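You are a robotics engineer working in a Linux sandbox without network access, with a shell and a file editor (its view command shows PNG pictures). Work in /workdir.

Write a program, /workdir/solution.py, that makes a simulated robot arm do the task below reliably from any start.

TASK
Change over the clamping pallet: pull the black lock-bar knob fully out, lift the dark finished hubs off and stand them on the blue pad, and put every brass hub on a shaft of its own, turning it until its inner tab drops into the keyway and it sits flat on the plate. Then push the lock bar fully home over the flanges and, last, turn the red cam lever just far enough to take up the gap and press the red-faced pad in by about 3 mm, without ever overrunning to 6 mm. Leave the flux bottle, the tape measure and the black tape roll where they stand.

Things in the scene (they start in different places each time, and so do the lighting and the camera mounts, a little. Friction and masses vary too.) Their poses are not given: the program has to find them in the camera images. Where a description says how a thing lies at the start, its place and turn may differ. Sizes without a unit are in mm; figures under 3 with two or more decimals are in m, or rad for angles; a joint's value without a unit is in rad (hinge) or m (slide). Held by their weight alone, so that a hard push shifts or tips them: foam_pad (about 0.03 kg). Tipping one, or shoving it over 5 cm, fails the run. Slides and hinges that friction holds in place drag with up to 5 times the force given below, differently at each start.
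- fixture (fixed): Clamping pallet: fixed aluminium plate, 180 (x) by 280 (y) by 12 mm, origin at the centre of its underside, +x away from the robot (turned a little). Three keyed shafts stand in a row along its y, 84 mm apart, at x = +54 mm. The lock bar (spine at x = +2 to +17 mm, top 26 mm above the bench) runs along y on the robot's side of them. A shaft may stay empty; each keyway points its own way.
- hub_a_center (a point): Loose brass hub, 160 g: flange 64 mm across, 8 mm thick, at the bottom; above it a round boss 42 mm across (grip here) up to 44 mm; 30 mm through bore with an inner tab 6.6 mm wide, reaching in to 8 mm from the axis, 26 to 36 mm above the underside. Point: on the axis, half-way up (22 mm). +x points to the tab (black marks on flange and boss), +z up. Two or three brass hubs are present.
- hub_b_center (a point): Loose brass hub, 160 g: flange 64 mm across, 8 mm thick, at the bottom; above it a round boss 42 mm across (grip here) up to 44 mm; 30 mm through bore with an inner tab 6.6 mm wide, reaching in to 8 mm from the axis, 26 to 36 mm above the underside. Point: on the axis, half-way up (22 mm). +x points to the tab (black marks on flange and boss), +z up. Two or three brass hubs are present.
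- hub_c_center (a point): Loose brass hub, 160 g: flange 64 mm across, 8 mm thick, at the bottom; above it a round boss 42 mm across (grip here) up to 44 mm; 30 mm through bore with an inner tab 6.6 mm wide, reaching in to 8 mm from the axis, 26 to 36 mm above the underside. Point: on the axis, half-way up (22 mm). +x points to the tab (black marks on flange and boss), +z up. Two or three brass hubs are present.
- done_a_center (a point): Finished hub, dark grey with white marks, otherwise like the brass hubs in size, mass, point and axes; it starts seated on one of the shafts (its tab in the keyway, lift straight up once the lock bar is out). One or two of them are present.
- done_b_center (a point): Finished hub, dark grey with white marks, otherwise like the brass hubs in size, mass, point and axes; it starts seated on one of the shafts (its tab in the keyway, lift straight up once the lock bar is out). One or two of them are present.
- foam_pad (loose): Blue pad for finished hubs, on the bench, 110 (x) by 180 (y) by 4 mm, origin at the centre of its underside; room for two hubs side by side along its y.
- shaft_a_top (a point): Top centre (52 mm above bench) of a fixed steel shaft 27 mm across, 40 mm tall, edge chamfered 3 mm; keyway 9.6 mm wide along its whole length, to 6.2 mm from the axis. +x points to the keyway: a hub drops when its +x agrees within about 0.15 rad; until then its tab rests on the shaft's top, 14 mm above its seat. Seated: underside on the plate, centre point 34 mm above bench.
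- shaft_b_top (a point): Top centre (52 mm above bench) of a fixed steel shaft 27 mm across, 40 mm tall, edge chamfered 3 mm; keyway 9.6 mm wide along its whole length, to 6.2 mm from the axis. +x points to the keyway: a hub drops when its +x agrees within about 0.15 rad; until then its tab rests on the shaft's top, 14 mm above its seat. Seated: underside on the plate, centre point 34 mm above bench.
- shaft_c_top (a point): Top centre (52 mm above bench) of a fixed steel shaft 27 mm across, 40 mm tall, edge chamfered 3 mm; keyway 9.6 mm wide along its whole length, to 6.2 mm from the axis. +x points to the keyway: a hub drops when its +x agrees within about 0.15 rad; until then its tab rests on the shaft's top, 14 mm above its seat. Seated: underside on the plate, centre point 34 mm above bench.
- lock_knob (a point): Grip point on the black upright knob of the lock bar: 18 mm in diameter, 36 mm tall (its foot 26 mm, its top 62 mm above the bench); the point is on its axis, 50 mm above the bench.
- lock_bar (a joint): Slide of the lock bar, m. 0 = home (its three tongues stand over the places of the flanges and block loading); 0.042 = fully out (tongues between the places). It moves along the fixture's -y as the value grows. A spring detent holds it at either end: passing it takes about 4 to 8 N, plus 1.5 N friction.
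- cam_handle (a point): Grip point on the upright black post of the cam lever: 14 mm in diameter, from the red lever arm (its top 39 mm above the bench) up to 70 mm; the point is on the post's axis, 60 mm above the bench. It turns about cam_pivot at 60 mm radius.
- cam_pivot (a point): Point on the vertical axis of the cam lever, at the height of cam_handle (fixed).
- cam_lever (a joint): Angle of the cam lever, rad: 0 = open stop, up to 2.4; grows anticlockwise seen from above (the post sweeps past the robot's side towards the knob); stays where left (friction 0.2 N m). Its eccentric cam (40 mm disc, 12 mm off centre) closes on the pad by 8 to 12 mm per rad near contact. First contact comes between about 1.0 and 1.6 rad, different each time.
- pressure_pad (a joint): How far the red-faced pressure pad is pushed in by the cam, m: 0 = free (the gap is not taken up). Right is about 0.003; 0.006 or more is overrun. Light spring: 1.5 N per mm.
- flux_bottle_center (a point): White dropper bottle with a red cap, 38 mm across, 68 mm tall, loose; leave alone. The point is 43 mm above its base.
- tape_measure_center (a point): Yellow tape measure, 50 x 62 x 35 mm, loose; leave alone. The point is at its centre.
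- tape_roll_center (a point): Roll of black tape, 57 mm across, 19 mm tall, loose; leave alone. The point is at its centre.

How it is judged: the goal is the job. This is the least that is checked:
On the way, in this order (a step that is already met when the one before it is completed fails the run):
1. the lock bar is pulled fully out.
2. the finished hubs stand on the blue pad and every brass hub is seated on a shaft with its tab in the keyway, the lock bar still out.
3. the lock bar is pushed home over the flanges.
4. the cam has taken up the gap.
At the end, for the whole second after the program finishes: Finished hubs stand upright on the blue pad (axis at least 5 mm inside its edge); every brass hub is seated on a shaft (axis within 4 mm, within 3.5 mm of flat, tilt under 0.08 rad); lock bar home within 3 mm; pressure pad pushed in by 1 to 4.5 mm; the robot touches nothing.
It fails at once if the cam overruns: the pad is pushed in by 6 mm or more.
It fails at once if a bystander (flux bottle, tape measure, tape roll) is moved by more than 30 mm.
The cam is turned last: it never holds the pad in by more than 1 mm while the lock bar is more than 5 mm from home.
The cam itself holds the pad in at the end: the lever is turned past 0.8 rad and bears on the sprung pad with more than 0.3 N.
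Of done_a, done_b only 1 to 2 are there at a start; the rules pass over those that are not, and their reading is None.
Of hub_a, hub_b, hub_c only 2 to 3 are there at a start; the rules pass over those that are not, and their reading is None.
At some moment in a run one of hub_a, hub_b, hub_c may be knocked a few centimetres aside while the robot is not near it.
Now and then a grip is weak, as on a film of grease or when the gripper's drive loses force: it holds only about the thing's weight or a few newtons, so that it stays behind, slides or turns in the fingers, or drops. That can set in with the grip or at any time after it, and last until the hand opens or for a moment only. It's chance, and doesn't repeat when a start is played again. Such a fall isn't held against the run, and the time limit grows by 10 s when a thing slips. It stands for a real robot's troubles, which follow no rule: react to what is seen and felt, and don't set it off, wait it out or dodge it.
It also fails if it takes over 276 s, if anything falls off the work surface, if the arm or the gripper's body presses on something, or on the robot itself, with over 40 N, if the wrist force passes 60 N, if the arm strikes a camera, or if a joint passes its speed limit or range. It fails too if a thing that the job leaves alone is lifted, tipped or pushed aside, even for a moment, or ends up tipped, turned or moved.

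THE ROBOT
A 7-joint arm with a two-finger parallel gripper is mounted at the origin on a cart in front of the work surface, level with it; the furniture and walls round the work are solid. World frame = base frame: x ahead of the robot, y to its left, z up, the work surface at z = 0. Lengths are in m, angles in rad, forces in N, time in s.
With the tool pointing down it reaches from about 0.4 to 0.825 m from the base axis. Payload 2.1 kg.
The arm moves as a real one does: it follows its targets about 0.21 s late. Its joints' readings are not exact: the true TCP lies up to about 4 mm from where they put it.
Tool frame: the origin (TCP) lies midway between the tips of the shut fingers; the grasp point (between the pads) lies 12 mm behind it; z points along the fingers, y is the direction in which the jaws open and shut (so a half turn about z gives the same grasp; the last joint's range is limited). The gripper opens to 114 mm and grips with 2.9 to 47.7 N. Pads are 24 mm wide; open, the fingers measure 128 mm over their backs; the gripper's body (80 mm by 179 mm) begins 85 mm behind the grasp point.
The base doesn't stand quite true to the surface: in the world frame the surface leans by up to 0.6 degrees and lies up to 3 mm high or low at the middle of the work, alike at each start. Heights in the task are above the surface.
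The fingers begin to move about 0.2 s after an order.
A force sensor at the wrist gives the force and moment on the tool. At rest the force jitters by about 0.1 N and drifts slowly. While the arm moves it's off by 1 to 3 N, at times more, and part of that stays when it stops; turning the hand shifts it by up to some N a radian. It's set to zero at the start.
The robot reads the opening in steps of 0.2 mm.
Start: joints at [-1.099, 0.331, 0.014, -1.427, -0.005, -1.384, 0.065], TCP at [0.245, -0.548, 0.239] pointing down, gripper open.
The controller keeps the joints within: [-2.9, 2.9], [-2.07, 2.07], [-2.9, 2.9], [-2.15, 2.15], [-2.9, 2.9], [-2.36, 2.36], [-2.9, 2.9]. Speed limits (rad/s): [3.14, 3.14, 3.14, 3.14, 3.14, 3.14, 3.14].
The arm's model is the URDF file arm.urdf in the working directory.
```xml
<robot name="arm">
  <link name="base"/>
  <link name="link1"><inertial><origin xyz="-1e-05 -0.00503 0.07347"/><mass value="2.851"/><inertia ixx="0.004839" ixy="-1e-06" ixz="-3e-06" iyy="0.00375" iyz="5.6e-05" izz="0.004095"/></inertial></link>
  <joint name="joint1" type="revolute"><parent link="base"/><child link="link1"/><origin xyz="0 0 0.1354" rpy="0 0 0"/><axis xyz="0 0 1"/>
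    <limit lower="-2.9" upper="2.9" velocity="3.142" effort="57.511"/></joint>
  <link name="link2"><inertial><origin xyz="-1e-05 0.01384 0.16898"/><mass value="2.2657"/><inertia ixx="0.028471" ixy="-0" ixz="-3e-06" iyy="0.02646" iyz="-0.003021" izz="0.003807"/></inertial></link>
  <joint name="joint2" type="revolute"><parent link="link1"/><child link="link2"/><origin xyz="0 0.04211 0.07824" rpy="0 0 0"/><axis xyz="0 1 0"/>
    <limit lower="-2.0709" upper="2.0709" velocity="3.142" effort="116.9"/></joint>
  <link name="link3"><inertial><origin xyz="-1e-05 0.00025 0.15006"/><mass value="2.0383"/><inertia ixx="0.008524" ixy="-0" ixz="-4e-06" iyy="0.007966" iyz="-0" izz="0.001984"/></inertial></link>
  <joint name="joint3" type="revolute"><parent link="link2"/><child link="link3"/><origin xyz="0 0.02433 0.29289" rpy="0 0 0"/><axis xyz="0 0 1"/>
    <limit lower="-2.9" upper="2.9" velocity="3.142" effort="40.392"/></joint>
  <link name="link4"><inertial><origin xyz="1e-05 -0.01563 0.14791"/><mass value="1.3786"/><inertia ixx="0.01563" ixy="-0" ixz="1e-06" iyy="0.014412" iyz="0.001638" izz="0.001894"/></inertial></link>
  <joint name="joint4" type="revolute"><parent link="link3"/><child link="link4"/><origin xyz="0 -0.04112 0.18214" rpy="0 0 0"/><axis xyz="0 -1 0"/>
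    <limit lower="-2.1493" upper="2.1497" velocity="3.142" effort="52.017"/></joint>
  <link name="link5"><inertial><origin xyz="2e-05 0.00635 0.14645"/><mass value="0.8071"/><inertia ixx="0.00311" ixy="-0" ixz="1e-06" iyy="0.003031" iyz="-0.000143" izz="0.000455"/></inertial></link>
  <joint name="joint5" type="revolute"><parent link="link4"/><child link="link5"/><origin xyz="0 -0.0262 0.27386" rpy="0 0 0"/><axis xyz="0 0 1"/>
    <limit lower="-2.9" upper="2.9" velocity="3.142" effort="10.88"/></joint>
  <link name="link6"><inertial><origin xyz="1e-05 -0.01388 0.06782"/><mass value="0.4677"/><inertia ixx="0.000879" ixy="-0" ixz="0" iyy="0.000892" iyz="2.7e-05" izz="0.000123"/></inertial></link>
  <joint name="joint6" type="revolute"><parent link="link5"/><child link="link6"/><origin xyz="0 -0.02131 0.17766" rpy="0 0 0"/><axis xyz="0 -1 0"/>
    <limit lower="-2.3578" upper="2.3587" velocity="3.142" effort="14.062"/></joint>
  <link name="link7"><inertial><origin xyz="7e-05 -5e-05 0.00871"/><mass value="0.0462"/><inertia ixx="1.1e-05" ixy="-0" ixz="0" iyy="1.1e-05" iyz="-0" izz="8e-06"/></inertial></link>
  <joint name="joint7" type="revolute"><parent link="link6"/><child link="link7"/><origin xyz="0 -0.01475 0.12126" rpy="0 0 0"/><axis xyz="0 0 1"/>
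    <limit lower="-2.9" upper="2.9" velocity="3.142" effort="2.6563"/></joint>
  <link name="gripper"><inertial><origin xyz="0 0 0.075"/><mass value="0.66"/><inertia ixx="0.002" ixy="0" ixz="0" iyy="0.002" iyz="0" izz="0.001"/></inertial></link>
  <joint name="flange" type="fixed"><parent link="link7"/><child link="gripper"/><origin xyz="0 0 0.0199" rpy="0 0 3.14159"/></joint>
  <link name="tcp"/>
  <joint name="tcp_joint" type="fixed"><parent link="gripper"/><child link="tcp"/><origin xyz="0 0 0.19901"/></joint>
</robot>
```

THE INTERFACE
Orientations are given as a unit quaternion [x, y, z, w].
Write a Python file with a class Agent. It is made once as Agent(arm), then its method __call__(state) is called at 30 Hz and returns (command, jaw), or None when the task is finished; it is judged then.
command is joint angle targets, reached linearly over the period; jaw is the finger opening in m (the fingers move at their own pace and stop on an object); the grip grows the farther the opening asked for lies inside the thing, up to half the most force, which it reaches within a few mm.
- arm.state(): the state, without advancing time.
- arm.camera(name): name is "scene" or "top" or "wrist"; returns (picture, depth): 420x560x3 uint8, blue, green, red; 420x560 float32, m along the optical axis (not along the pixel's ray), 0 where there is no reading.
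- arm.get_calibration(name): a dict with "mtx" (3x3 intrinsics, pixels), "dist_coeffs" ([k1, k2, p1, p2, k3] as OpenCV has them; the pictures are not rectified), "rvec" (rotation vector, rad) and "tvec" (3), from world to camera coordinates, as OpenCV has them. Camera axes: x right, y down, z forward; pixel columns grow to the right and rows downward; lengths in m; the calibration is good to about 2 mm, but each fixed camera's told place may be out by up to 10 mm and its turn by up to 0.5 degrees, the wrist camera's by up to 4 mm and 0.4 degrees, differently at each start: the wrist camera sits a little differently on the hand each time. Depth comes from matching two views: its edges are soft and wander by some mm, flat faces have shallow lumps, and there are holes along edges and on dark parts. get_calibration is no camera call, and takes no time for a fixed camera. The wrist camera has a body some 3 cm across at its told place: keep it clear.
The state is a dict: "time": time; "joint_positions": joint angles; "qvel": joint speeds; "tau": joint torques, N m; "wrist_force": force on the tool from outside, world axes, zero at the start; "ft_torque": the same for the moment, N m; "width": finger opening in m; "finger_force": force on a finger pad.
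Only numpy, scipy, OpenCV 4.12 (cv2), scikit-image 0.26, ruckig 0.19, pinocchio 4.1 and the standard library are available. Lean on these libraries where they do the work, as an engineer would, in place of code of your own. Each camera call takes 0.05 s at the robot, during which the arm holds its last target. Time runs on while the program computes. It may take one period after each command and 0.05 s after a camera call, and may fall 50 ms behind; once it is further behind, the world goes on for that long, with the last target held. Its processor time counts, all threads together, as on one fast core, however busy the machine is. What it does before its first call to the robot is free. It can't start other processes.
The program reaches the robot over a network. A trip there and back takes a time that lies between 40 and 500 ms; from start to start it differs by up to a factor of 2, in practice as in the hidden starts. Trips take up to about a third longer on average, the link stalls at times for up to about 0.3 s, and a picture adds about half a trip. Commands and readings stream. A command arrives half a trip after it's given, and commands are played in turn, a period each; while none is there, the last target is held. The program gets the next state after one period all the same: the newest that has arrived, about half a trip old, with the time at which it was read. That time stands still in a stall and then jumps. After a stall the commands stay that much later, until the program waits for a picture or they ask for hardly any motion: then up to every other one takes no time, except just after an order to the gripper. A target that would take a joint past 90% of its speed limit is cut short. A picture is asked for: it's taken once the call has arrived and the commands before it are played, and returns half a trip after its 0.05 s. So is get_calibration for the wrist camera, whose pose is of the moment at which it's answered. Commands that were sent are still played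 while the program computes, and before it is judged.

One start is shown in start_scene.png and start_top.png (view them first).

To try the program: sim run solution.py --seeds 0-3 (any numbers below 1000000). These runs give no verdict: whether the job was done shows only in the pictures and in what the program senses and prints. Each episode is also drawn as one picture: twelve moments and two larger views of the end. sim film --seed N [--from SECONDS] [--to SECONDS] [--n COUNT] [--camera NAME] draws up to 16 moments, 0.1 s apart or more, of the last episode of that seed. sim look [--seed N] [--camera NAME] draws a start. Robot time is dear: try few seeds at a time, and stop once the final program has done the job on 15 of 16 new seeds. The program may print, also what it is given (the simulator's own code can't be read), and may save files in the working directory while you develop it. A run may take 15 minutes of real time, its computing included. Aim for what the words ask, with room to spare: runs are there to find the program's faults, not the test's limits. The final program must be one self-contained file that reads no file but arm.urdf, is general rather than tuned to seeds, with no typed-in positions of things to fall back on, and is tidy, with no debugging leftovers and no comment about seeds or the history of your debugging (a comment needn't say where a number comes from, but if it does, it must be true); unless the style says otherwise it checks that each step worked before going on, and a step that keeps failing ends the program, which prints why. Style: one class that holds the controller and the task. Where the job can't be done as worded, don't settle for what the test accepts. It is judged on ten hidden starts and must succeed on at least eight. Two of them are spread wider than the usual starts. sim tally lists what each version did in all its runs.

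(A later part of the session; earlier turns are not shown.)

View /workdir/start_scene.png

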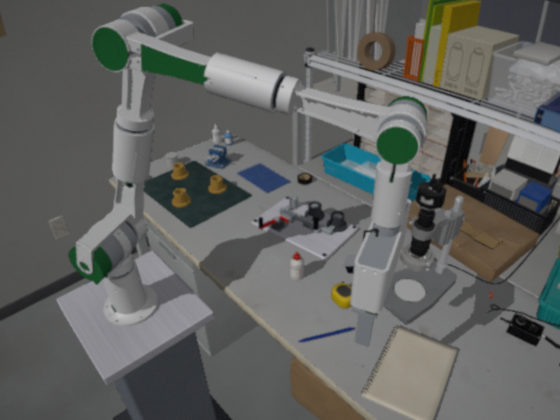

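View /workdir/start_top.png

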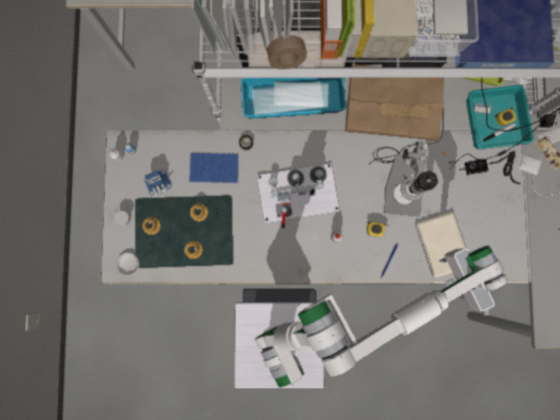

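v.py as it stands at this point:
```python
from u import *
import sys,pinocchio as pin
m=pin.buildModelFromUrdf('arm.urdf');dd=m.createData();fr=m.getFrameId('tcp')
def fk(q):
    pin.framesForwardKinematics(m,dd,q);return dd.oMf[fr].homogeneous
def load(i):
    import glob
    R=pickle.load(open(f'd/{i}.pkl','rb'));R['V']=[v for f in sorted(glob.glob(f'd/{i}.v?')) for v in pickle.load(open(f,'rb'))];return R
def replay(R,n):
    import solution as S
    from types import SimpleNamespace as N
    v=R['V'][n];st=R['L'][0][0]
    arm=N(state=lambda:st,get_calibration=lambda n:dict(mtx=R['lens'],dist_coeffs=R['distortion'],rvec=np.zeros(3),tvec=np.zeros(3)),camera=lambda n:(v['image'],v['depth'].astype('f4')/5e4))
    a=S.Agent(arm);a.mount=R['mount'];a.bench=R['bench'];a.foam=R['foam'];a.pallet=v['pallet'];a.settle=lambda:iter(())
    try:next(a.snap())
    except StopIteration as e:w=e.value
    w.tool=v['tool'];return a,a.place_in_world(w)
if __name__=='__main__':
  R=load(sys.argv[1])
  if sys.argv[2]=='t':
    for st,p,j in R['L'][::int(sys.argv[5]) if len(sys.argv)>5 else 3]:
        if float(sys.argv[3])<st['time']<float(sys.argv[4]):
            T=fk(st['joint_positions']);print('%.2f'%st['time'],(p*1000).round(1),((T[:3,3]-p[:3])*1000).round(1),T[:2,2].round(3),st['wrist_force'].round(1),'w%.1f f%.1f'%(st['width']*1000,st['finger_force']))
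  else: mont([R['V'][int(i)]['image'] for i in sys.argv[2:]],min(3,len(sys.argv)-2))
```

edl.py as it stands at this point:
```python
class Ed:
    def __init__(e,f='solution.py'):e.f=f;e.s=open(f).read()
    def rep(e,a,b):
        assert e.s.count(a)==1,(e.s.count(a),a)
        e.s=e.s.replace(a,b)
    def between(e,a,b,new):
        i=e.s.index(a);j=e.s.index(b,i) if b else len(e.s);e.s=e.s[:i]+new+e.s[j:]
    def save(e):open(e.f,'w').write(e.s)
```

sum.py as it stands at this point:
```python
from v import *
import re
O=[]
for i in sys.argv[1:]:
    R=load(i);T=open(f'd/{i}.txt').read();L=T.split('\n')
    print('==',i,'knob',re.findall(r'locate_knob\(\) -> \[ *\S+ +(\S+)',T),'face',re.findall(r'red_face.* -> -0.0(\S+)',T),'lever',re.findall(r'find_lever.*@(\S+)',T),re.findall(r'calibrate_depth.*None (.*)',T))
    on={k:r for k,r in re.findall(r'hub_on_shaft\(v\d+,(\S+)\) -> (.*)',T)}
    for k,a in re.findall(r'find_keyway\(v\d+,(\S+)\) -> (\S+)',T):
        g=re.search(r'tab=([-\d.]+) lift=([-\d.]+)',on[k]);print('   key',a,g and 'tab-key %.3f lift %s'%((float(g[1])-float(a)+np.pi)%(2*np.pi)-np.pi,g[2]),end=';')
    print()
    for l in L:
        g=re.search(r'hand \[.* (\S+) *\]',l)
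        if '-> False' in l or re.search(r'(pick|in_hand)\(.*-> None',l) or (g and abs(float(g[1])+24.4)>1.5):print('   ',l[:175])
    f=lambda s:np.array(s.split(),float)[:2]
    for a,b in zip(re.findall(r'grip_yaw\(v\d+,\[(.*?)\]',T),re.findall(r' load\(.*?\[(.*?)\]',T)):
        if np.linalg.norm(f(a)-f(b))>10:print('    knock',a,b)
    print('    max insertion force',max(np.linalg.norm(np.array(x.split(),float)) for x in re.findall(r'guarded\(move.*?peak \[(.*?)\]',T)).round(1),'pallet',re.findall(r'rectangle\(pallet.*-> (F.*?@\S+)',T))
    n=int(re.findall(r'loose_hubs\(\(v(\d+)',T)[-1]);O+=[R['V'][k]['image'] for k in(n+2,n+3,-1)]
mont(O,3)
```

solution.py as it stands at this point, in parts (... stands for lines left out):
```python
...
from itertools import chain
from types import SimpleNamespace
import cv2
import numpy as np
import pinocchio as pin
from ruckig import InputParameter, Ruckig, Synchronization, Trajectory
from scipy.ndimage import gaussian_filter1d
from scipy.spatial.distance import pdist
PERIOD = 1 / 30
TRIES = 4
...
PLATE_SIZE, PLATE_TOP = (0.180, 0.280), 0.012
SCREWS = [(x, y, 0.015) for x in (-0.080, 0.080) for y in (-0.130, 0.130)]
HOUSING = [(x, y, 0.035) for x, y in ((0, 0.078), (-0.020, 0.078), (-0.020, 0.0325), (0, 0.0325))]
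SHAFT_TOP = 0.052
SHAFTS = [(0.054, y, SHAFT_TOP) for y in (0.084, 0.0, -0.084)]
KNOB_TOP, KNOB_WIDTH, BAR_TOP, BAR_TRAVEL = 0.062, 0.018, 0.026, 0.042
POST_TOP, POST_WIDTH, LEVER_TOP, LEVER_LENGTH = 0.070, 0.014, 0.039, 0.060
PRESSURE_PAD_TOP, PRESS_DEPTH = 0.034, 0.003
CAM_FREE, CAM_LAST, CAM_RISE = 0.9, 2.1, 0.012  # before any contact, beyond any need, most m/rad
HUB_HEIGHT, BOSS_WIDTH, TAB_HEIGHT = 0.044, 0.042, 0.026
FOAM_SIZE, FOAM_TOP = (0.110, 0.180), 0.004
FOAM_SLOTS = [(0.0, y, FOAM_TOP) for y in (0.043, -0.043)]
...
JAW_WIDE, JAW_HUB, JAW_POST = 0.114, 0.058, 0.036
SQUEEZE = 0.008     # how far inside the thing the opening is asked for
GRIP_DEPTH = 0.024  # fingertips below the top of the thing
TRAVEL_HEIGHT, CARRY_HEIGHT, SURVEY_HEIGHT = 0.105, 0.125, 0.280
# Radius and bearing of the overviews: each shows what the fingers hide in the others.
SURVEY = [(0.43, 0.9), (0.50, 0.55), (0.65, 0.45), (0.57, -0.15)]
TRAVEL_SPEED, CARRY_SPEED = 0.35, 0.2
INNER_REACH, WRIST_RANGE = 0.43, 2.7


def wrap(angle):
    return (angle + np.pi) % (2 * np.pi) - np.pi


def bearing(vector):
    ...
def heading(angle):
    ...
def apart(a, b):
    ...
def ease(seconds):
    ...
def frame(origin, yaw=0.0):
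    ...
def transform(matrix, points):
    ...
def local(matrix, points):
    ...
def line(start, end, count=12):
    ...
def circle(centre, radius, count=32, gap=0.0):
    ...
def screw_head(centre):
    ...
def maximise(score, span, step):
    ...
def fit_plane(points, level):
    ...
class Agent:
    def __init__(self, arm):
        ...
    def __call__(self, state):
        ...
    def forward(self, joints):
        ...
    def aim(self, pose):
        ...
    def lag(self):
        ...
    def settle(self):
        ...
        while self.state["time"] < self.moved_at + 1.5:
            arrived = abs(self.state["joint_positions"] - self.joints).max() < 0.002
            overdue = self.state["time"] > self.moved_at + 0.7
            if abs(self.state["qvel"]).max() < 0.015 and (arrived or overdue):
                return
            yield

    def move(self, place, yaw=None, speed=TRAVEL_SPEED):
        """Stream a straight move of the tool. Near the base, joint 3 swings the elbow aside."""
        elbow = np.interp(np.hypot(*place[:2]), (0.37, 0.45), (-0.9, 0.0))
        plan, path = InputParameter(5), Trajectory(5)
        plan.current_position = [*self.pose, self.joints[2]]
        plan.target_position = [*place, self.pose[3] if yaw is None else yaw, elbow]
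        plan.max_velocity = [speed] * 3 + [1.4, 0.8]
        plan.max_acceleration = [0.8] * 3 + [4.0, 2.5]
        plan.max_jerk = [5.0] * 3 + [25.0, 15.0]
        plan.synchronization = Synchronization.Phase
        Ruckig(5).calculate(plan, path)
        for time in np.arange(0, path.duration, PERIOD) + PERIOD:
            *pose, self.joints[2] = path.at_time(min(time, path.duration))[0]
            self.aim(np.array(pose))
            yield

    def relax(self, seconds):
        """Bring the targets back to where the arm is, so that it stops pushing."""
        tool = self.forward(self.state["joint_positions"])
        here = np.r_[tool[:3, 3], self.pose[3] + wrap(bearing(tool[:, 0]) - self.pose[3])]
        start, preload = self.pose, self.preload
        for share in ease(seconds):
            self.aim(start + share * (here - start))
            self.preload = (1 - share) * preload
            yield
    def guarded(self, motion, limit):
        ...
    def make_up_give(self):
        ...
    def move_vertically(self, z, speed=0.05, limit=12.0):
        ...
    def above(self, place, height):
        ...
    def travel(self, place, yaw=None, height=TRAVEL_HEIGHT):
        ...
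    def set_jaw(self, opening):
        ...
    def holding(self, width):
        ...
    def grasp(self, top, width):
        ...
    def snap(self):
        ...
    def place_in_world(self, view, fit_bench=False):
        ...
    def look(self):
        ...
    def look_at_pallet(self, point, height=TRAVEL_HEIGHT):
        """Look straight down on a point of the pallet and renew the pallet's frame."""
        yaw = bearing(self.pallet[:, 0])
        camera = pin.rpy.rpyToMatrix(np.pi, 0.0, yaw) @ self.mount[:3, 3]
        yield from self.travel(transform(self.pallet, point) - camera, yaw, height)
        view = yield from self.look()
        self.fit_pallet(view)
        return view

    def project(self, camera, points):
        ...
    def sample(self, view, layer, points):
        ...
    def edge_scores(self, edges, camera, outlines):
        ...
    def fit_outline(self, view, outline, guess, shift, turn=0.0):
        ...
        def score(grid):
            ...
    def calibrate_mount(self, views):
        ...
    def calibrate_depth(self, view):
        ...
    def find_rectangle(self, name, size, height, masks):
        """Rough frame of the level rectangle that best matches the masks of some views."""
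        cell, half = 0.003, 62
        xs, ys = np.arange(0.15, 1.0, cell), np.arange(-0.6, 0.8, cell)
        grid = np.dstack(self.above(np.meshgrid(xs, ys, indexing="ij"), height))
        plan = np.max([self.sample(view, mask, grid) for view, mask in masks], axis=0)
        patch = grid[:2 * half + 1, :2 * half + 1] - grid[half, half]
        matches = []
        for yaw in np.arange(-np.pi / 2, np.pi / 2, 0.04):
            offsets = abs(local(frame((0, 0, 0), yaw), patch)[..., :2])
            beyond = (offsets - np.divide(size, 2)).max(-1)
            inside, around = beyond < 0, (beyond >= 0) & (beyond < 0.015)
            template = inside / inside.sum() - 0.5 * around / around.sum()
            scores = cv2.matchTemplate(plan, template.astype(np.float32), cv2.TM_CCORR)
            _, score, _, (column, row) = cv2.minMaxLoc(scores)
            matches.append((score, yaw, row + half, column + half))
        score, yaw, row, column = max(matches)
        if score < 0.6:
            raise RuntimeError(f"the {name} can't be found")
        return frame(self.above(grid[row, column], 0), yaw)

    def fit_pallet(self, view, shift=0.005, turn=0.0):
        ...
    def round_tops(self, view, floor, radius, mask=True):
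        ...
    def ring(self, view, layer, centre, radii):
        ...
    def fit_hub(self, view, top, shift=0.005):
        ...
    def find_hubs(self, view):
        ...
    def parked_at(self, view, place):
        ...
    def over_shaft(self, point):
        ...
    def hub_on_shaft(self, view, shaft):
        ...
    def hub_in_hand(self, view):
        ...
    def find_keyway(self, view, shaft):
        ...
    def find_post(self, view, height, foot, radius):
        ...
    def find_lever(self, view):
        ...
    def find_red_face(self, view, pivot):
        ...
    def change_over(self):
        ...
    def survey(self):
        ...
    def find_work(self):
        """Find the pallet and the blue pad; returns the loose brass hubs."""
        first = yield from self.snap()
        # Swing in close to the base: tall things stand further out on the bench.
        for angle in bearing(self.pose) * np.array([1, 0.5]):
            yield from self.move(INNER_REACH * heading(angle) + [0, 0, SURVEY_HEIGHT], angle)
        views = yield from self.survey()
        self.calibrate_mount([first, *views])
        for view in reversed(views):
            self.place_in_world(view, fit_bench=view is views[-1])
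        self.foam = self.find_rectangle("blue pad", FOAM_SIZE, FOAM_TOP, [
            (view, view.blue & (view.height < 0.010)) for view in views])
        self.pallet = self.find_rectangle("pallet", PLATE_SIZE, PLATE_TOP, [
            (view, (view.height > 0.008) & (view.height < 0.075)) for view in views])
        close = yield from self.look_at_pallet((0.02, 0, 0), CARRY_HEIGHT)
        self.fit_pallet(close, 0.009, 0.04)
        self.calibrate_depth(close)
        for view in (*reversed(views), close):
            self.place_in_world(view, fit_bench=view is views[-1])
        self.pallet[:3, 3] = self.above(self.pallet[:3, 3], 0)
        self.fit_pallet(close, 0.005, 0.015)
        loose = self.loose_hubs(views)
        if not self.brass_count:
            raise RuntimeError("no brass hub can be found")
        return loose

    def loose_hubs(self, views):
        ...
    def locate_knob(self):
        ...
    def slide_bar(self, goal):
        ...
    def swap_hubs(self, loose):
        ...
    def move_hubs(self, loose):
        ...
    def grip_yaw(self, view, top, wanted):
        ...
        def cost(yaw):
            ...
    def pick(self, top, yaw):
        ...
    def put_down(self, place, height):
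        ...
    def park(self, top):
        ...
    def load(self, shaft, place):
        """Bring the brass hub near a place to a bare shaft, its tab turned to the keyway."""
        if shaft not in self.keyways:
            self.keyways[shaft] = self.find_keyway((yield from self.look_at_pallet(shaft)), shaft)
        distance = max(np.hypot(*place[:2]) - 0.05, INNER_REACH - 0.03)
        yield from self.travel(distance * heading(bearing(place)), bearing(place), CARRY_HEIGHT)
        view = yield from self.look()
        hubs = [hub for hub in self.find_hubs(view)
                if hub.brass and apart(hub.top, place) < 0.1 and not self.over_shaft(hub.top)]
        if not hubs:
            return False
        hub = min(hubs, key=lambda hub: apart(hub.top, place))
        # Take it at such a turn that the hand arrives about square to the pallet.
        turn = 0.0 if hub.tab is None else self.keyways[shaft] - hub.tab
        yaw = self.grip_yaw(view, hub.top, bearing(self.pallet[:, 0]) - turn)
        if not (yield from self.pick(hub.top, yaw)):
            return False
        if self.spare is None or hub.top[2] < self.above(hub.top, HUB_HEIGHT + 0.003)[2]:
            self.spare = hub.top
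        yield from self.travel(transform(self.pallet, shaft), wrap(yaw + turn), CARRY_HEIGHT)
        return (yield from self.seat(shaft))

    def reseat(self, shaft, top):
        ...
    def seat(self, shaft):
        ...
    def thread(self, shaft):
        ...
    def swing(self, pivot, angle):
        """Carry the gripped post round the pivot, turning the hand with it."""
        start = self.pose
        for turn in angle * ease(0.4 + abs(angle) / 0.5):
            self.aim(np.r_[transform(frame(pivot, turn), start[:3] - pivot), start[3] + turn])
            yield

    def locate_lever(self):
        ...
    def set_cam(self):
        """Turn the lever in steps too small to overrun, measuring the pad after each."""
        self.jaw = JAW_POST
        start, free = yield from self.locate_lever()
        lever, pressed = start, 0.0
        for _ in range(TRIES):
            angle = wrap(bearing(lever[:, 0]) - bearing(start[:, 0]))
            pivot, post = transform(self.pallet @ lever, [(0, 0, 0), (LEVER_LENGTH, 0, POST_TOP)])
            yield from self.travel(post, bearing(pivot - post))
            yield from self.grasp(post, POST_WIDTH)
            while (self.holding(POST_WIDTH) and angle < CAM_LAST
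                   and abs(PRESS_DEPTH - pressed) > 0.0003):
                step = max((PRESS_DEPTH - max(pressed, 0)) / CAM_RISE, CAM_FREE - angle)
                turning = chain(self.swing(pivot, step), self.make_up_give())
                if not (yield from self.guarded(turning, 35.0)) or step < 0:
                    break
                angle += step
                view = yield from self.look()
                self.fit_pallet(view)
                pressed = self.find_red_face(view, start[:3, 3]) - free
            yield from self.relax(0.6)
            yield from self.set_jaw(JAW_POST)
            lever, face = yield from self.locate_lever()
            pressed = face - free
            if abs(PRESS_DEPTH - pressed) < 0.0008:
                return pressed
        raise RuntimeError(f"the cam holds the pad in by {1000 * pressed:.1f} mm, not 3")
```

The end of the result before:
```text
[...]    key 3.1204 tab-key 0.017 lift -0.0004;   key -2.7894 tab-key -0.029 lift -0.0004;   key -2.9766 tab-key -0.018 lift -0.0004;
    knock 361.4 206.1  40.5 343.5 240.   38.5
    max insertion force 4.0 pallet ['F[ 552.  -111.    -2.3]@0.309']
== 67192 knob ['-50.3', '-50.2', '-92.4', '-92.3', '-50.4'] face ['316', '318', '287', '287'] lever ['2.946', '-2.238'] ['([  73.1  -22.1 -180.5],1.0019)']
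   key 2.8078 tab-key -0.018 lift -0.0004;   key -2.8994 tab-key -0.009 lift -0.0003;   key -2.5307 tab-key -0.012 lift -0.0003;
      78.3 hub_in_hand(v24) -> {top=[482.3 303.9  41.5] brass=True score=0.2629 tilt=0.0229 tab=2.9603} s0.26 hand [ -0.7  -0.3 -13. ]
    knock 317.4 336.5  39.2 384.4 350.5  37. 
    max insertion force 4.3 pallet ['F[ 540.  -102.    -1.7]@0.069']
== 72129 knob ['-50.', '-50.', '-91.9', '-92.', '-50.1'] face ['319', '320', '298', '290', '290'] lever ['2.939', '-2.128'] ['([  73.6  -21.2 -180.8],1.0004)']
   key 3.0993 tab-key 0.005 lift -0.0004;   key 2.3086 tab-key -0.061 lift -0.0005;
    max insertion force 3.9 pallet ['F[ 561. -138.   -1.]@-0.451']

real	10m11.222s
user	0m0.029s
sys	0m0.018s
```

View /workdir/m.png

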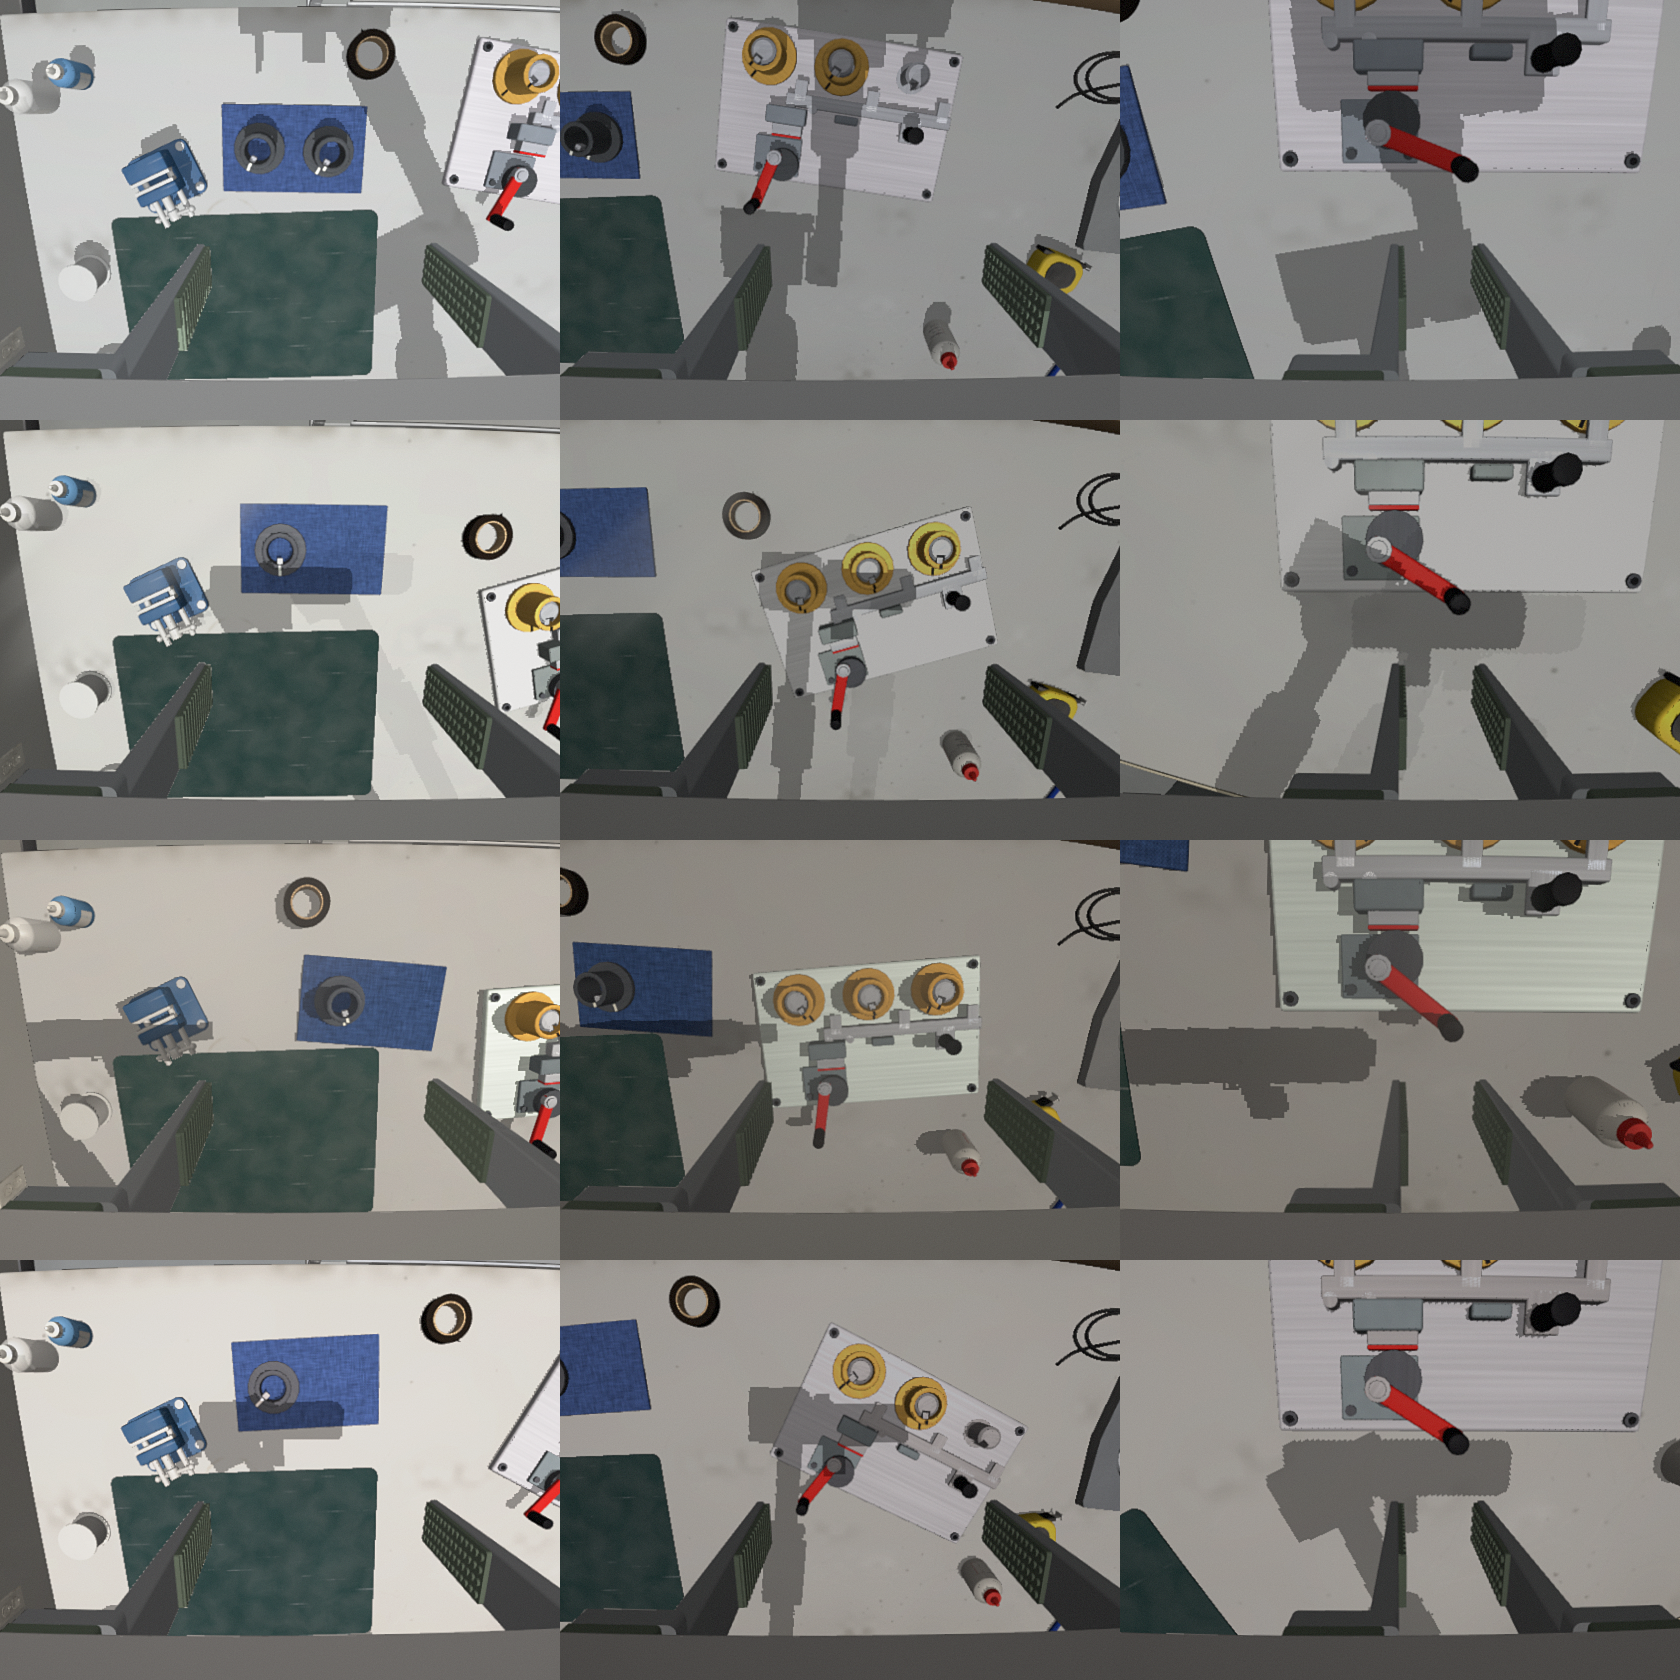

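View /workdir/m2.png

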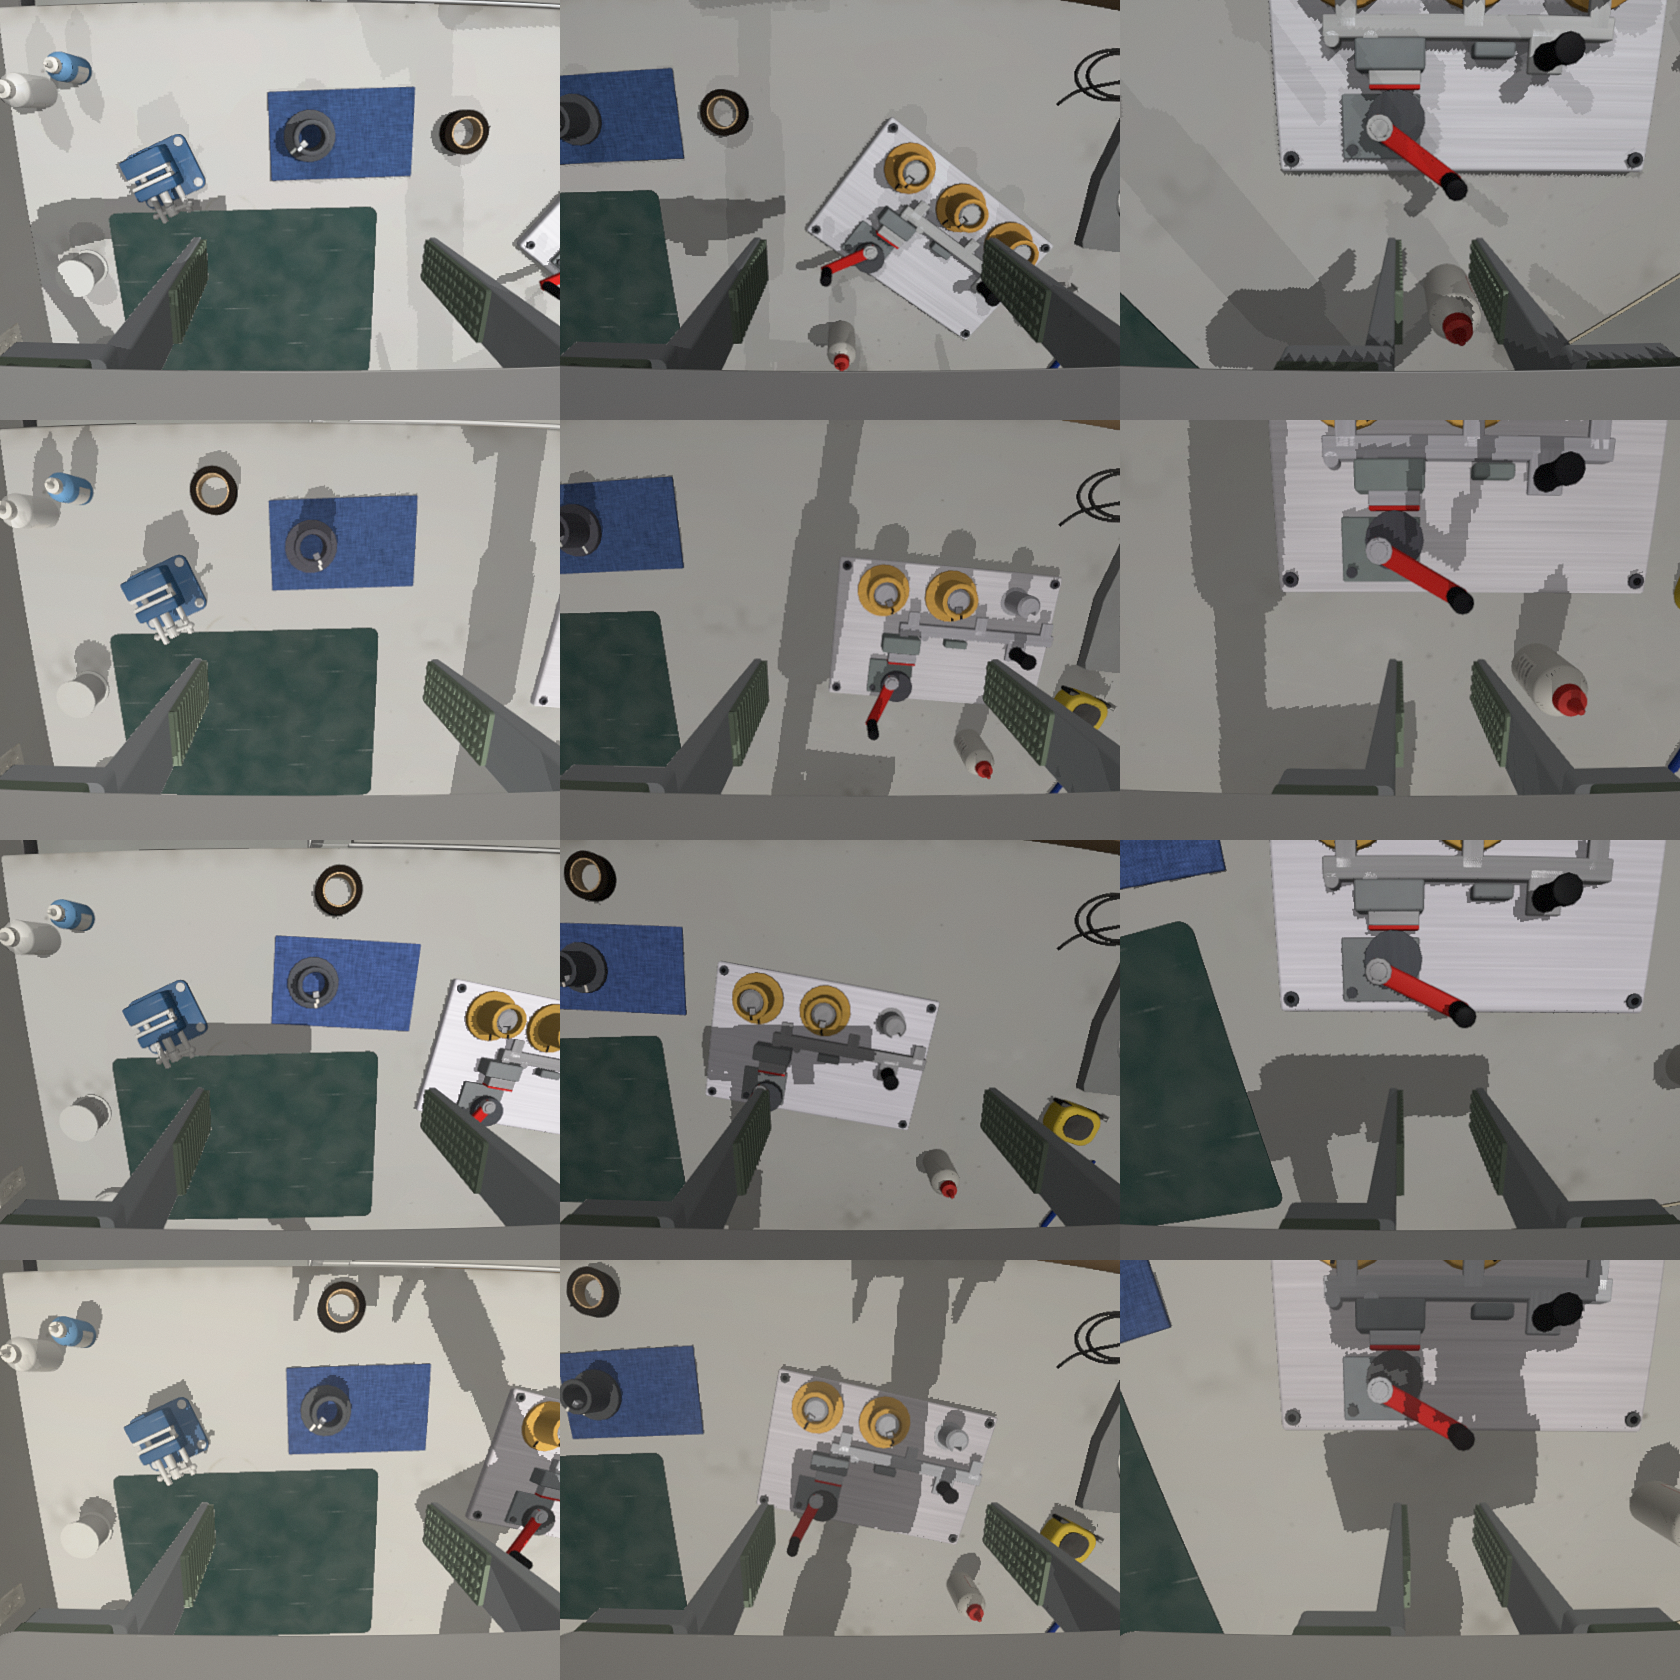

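```bash
cd /workdir; cat > a8.py <<'E'
from v import *
from solution import *
import re,glob
for f in sorted(glob.glob('d/*.txt'))+['d/63647.txt']:
    i=f[2:7]
    try:R=load(i);T=open(f).read()
    except: continue
    Q=[]
    for n in(0,4,5,6):
        a,w=replay(R,n);ok=cv2.erode(((w.height>.1)&(w.points[...,1]<-.36)&(w.points[...,0]>.42)&(w.points[...,0]<.8)).astype('u1'),np.ones((3,3)))>0;Q.append(w.points[ok])
    Q=np.vstack(Q);Pp=R['V'][7]['pallet'];print(i,re.findall(r'rectangle\(pallet.*-> (F.*?@\S+)',T),(Pp[:2,3]*1000).round(),round(bearing(Pp[:,0]),3),len(Q),end=' ')
    c=np.array([transform(frame(p[:3],p[3]),[(x,y,.097) for x in(-.04,.04) for y in(-.09,.09)]) for s,p,j in R['L'][300:]]).reshape(-1,3);print('body min y',c[c[:,1].argmin()],'q4',min(s['joint_positions'][3] for s,p,j in R['L']).round(2), re.findall(r'chain.*?peak (\[.*?\])',T)[2])
D=pickle.load(open('d/p0.pkl','rb'))
for n in('top','scene'):
    W=cloud(dict(z=D[n][0][1],c=D[n][1]))[D[n][0][1]>0];W=W[(W[:,0]>.45)&(W[:,0]<.76)&(W[:,1]<-.3)&(W[:,1]>-.6)]
    for z in(.1,.15,.2,.25,.3):
        s=W[(W[:,2]>z)&(W[:,2]<z+.05)];print(n,z,len(s) and s[np.argsort(s[:,1])[-min(5,len(s))]])
E
python3 a8.py
cat > a9.py <<'E'
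from v import *
from solution import *
import itertools
R=load('72580');a,w=replay(R,7);q0=a.joints.copy();p0=a.pose.copy();a.holding=lambda w:False
def run(g):
    for _ in g:
        global vmax,ql;vmax=max(vmax,abs(a.joints-ql).max()*30);ql=a.joints.copy()
def none():
    return;yield
a.look=none;a.fit_pallet=lambda v:0;vmax=0
for x,y,t in itertools.product((.44,.48,.69),(-.22,0.03),(-.9,0,.7)):
    a.joints=q0.copy();a.pose=p0.copy();ql=q0.copy();a.pallet=frame((x,y,0),t);k='s'
    try:
        run(a.move([.56,-.08,.28],0.))
        for k in[(.02,-.06,0),*SHAFTS]:run(a.look_at_pallet(k))
        k='hub';run(a.travel((.27,.29),3.4));run(a.move((.27,.29,.015)));run(a.travel(transform(a.pallet,SHAFTS[2]),t,.125))
        k='lever';run(a.look_at_pallet((-.05,.05,0)))
        pv,po=transform(a.pallet,[(-.058,.062,0),(-.115,.08,.046)]);k=('post',np.hypot(*po[:2]).round(3));run(a.travel(po,bearing(pv-po)));run(a.move(po));run(a.swing(pv,2))
    except RuntimeError as e:print(x,y,t,k,e)
print(vmax)
E
python3 a9.py
```

```text
52180 ['F[642.  -57.   -3.5]@-0.171'] [643. -57.] -0.146 0 body min y [ 0.6462 -0.2441  0.133 ] q4 -2.02 [-5.5 17.2 12. ]
57160 ['F[ 552.  -111.    -2.3]@0.309'] [ 552. -111.] 0.292 0 body min y [ 0.5485 -0.316   0.2006] q4 -2.09 [-10.3  15.2  21.6]
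67192 ['F[ 540.  -102.    -1.7]@0.069'] [ 539. -101.] 0.085 0 body min y [ 0.4969 -0.302   0.2003] q4 -2.08 [-9.9  8.7 19.6]
72129 ['F[ 561. -138.   -1.]@-0.451'] [ 558. -138.] -0.455 0 body min y [ 0.5668 -0.3355  0.2013] q4 -1.98 [-4.8 12.   9.5]
72580 ['F[ 483. -186.   -1.]@-0.611'] [ 482. -187.] -0.633 0 body min y [ 0.4553 -0.3826  0.1712] q4 -2.12 [3.1 0.5 3.4]
76950 ['F[ 513.  -195.     0.2]@-0.091'] [ 512. -196.] -0.081 0 body min y [ 0.5281 -0.3824  0.1327] q4 -2.07 [0.2 2.8 7.4]
80308 ['F[525.  -36.   -1.1]@-0.171'] [524. -36.] -0.174 0 body min y [ 0.5865 -0.2243  0.2   ] q4 -2.1 [4.  1.4 0.4]
84282 ['F[ 534.  -105.    -0.2]@-0.211'] [ 533. -106.] -0.209 0 body min y [ 0.5238 -0.2926  0.1327] q4 -2.09 [-0.3  1.1  7.1]
top 0.1 [ 0.558  -0.424   0.1416]
top 0.15 [ 0.6595 -0.4242  0.1664]
top 0.2 [ 0.6527 -0.4216  0.214 ]
top 0.25 [ 0.5497 -0.4283  0.2607]
top 0.3 [ 0.553  -0.4279  0.3179]
scene 0.1 [ 0.5326 -0.4248  0.1478]
scene 0.15 [ 0.5437 -0.4341  0.1503]
scene 0.2 [ 0.5538 -0.4289  0.218 ]
scene 0.25 [ 0.5518 -0.4294  0.2815]
scene 0.3 [ 0.553  -0.4272  0.3173]
0.44 -0.22 -0.9 hub the pose [ 0.334 -0.171  0.103 -0.137] is out of reach
0.44 -0.22 0 hub the pose [ 0.363 -0.085  0.103  1.323] is out of reach
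0.44 -0.22 0.7 hub the pose [0.363 0.047 0.102 2.303] is out of reach
0.44 0.03 -0.9 hub the pose [ 0.341  0.008  0.102 -0.51 ] is out of reach
0.44 0.03 0 hub the pose [0.344 0.113 0.101 1.743] is out of reach
0.44 0.03 0.7 lever the pose [ 0.339 -0.024  0.103  0.7  ] is out of reach
0.48 -0.22 -0.9 hub the pose [ 0.357 -0.122  0.103  0.236] is out of reach
0.48 -0.22 0 hub the pose [ 0.369 -0.026  0.102  1.65 ] is out of reach
0.48 -0.22 0.7 ('post', np.float64(0.413)) the pose [ 0.433 -0.257  0.046  2.248] is out of reach
0.48 0.03 0.7 ('post', np.float64(0.341)) the pose [0.341 0.017 0.1   0.394] is out of reach
1.7533841341388212
```

```bash
cd /workdir; python3 - <<'E'
from edl import Ed
e=Ed()
e.between("    def move(self","    def relax",'''    def move(self, place, yaw=None, speed=TRAVEL_SPEED):
        """Stream a move of the tool, planned in radius and bearing so that it stays within reach."""
        start, end = np.hypot(*self.pose[:2]), np.hypot(*place[:2])
        elbow = np.interp(end, (0.37, 0.45), (-0.9, 0.0))  # swung aside, it reaches further in
        plan, path = InputParameter(5), Trajectory(5)
        plan.current_position = [start, bearing(self.pose), *self.pose[2:], self.joints[2]]
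        plan.target_position = [end, bearing(place), place[2],
                                self.pose[3] if yaw is None else yaw, elbow]
        scale = np.array([1, 1 / max(start, end), 1])
        plan.max_velocity = [*(speed * scale), 1.4, 0.8]
        plan.max_acceleration = [*(0.8 * scale), 4.0, 2.5]
        plan.max_jerk = [*(5.0 * scale), 25.0, 15.0]
        plan.synchronization = Synchronization.Phase
        Ruckig(5).calculate(plan, path)
        for time in np.arange(0, path.duration, PERIOD) + PERIOD:
            radius, angle, z, turn, self.joints[2] = path.at_time(min(time, path.duration))[0]
            self.aim(np.r_[radius * heading(angle)[:2], z, turn])
            yield

''')
e.rep("planned in radius and bearing so that it stays within reach","planned in radius and bearing to keep it within reach")
e.rep("""        yield from self.travel(transform(self.pallet, point) - camera, yaw, height)
""","""        yield from self.travel(within_reach(transform(self.pallet, point) - camera), yaw, height)
""")
e.rep("""        distance = max(np.hypot(*place[:2]) - 0.05, INNER_REACH - 0.03)
        yield from self.travel(distance * heading(bearing(place)), bearing(place), CARRY_HEIGHT)
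""","""        lookout = within_reach(place - 0.05 * heading(bearing(place)))
        yield from self.travel(lookout, bearing(place), CARRY_HEIGHT)
""")
e.rep("INNER_REACH, WRIST_RANGE = 0.43","INNER_REACH, WRIST_RANGE = 0.38")
e.rep("self.move(INNER_REACH * heading(angle) + [0, 0, SURVEY_HEIGHT], angle)","self.move(SURVEY[0][0] * heading(angle) + [0, 0, SURVEY_HEIGHT], angle)")
e.rep("def ease(",'''def within_reach(place):
    """A place on the bench, moved outwards if it is too near the base."""
    return place[:2] * max(1.0, INNER_REACH / np.hypot(*place[:2]))


def ease(''')
e.rep("""            yield from self.travel(post, bearing(pivot - post))
""","""            # The camera faces the pivot, as far as that leaves the wrist room for the whole turn.
            most = bearing(pivot) + WRIST_RANGE - (CAM_LAST - angle)
            yield from self.travel(post, min(bearing(pivot - post), most))
""")
e.rep("self.guarded(turning, 35.0)","self.guarded(turning, 40.0)")
e.rep("""        patch = grid[""","""        seen = np.max([self.sample(view, view.height < 0.15, grid) for view, _ in masks], axis=0)
        plan += 0.5 * (1 - seen)
        patch = grid[""")
e.rep("if score < 0.6:","if score < 0.55:")
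e.save()
E
python3 a9.py; awk 'length>100' solution.py; python3 - <<'E'
from v import *
from solution import *
import glob
for f in sorted(glob.glob('d/*.txt')):
    R=load(f[2:7]);W=[replay(R,k)[1] for k in range(1,5)];a,_=replay(R,7)
    p=a.find_rectangle("p",PLATE_SIZE,PLATE_TOP,[(v,(v.height>.008)&(v.height<.075)) for v in W]);q=a.find_rectangle("f",FOAM_SIZE,FOAM_TOP,[(v,v.blue&(v.height<.01)) for v in W])
    print((p-a.pallet)[:2,3],round(bearing(p[:,0])-bearing(a.pallet[:,0]),3),(q-a.foam)[:2,3])
E
```

```text
0.44 -0.22 0 ('post', np.float64(0.354)) the pose [ 0.325 -0.14   0.068 -0.306] is out of reach
0.44 -0.22 0.7 ('post', np.float64(0.38)) the pose [ 0.381 -0.264  0.046  2.012] is out of reach
0.44 0.03 -0.9 ('post', np.float64(0.463)) the pose [ 0.395  0.13   0.046 -0.277] is out of reach
0.44 0.03 0 ('post', np.float64(0.343)) the pose [ 0.325  0.11   0.095 -0.306] is out of reach
0.44 0.03 0.7 ('post', np.float64(0.301)) the pose [ 0.341 -0.004  0.102  0.55 ] is out of reach
0.48 -0.22 0.7 ('post', np.float64(0.413)) the pose [ 0.433 -0.257  0.046  2.248] is out of reach
0.48 0.03 0.7 ('post', np.float64(0.341)) the pose [0.341 0.017 0.1   0.394] is out of reach
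1.7740941781592174
[-0.0014 -0.0004] -0.025 [0. 0.]
[0.0002 0.0001] 0.017 [0. 0.]
[ 0.0015 -0.0012] -0.016 [0. 0.]
[ 0.0026 -0.0004] 0.004 [0. 0.]
[ 0.0011 -0.0022] -0.018 [0. 0.]
[0.0005 0.0012] -0.01 [0.003 0.   ]
[ 0.001  -0.0003] 0.003 [0. 0.]
[0.001  0.0008] -0.002 [0. 0.]
```

```bash
cd /workdir; python3 - <<'E'
from edl import Ed
e=Ed()
e.rep("        elbow = np.interp(end, (0.37, 0.45), (-0.9, 0.0))  # swung aside, it reaches further in\n","")
e.rep("else yaw, elbow]","else yaw, elbow(place)]")
e.rep("def ease(",'''def elbow(place):
    """Angle of joint 3 for a place: with its elbow swung aside the arm reaches further in."""
    return np.interp(np.hypot(*place[:2]), (0.37, 0.45), (-0.9, 0.0))


def ease(''')
e.rep("""            self.aim(np.r_[transform(frame(pivot, turn), start[:3] - pivot), start[3] + turn])
""","""            place = transform(frame(pivot, turn), start[:3] - pivot)
            self.joints[2] = elbow(place)
            self.aim(np.r_[place, start[3] + turn])
""")
e.rep("WRIST_RANGE - (CAM_LAST - angle)","WRIST_RANGE - 0.2 - (CAM_LAST - angle)")
e.save()
E
python3 a9.py; awk 'length>100' solution.py
```

```text
0.44 -0.22 0 ('post', np.float64(0.354)) the pose [ 0.325 -0.14   0.068 -0.306] is out of reach
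0.44 0.03 0 ('post', np.float64(0.343)) the pose [ 0.325  0.11   0.095 -0.306] is out of reach
0.44 0.03 0.7 ('post', np.float64(0.301)) the pose [ 0.341 -0.004  0.102  0.55 ] is out of reach
0.48 0.03 0.7 ('post', np.float64(0.341)) the pose [0.341 0.017 0.1   0.394] is out of reach
1.7740941781592174
```

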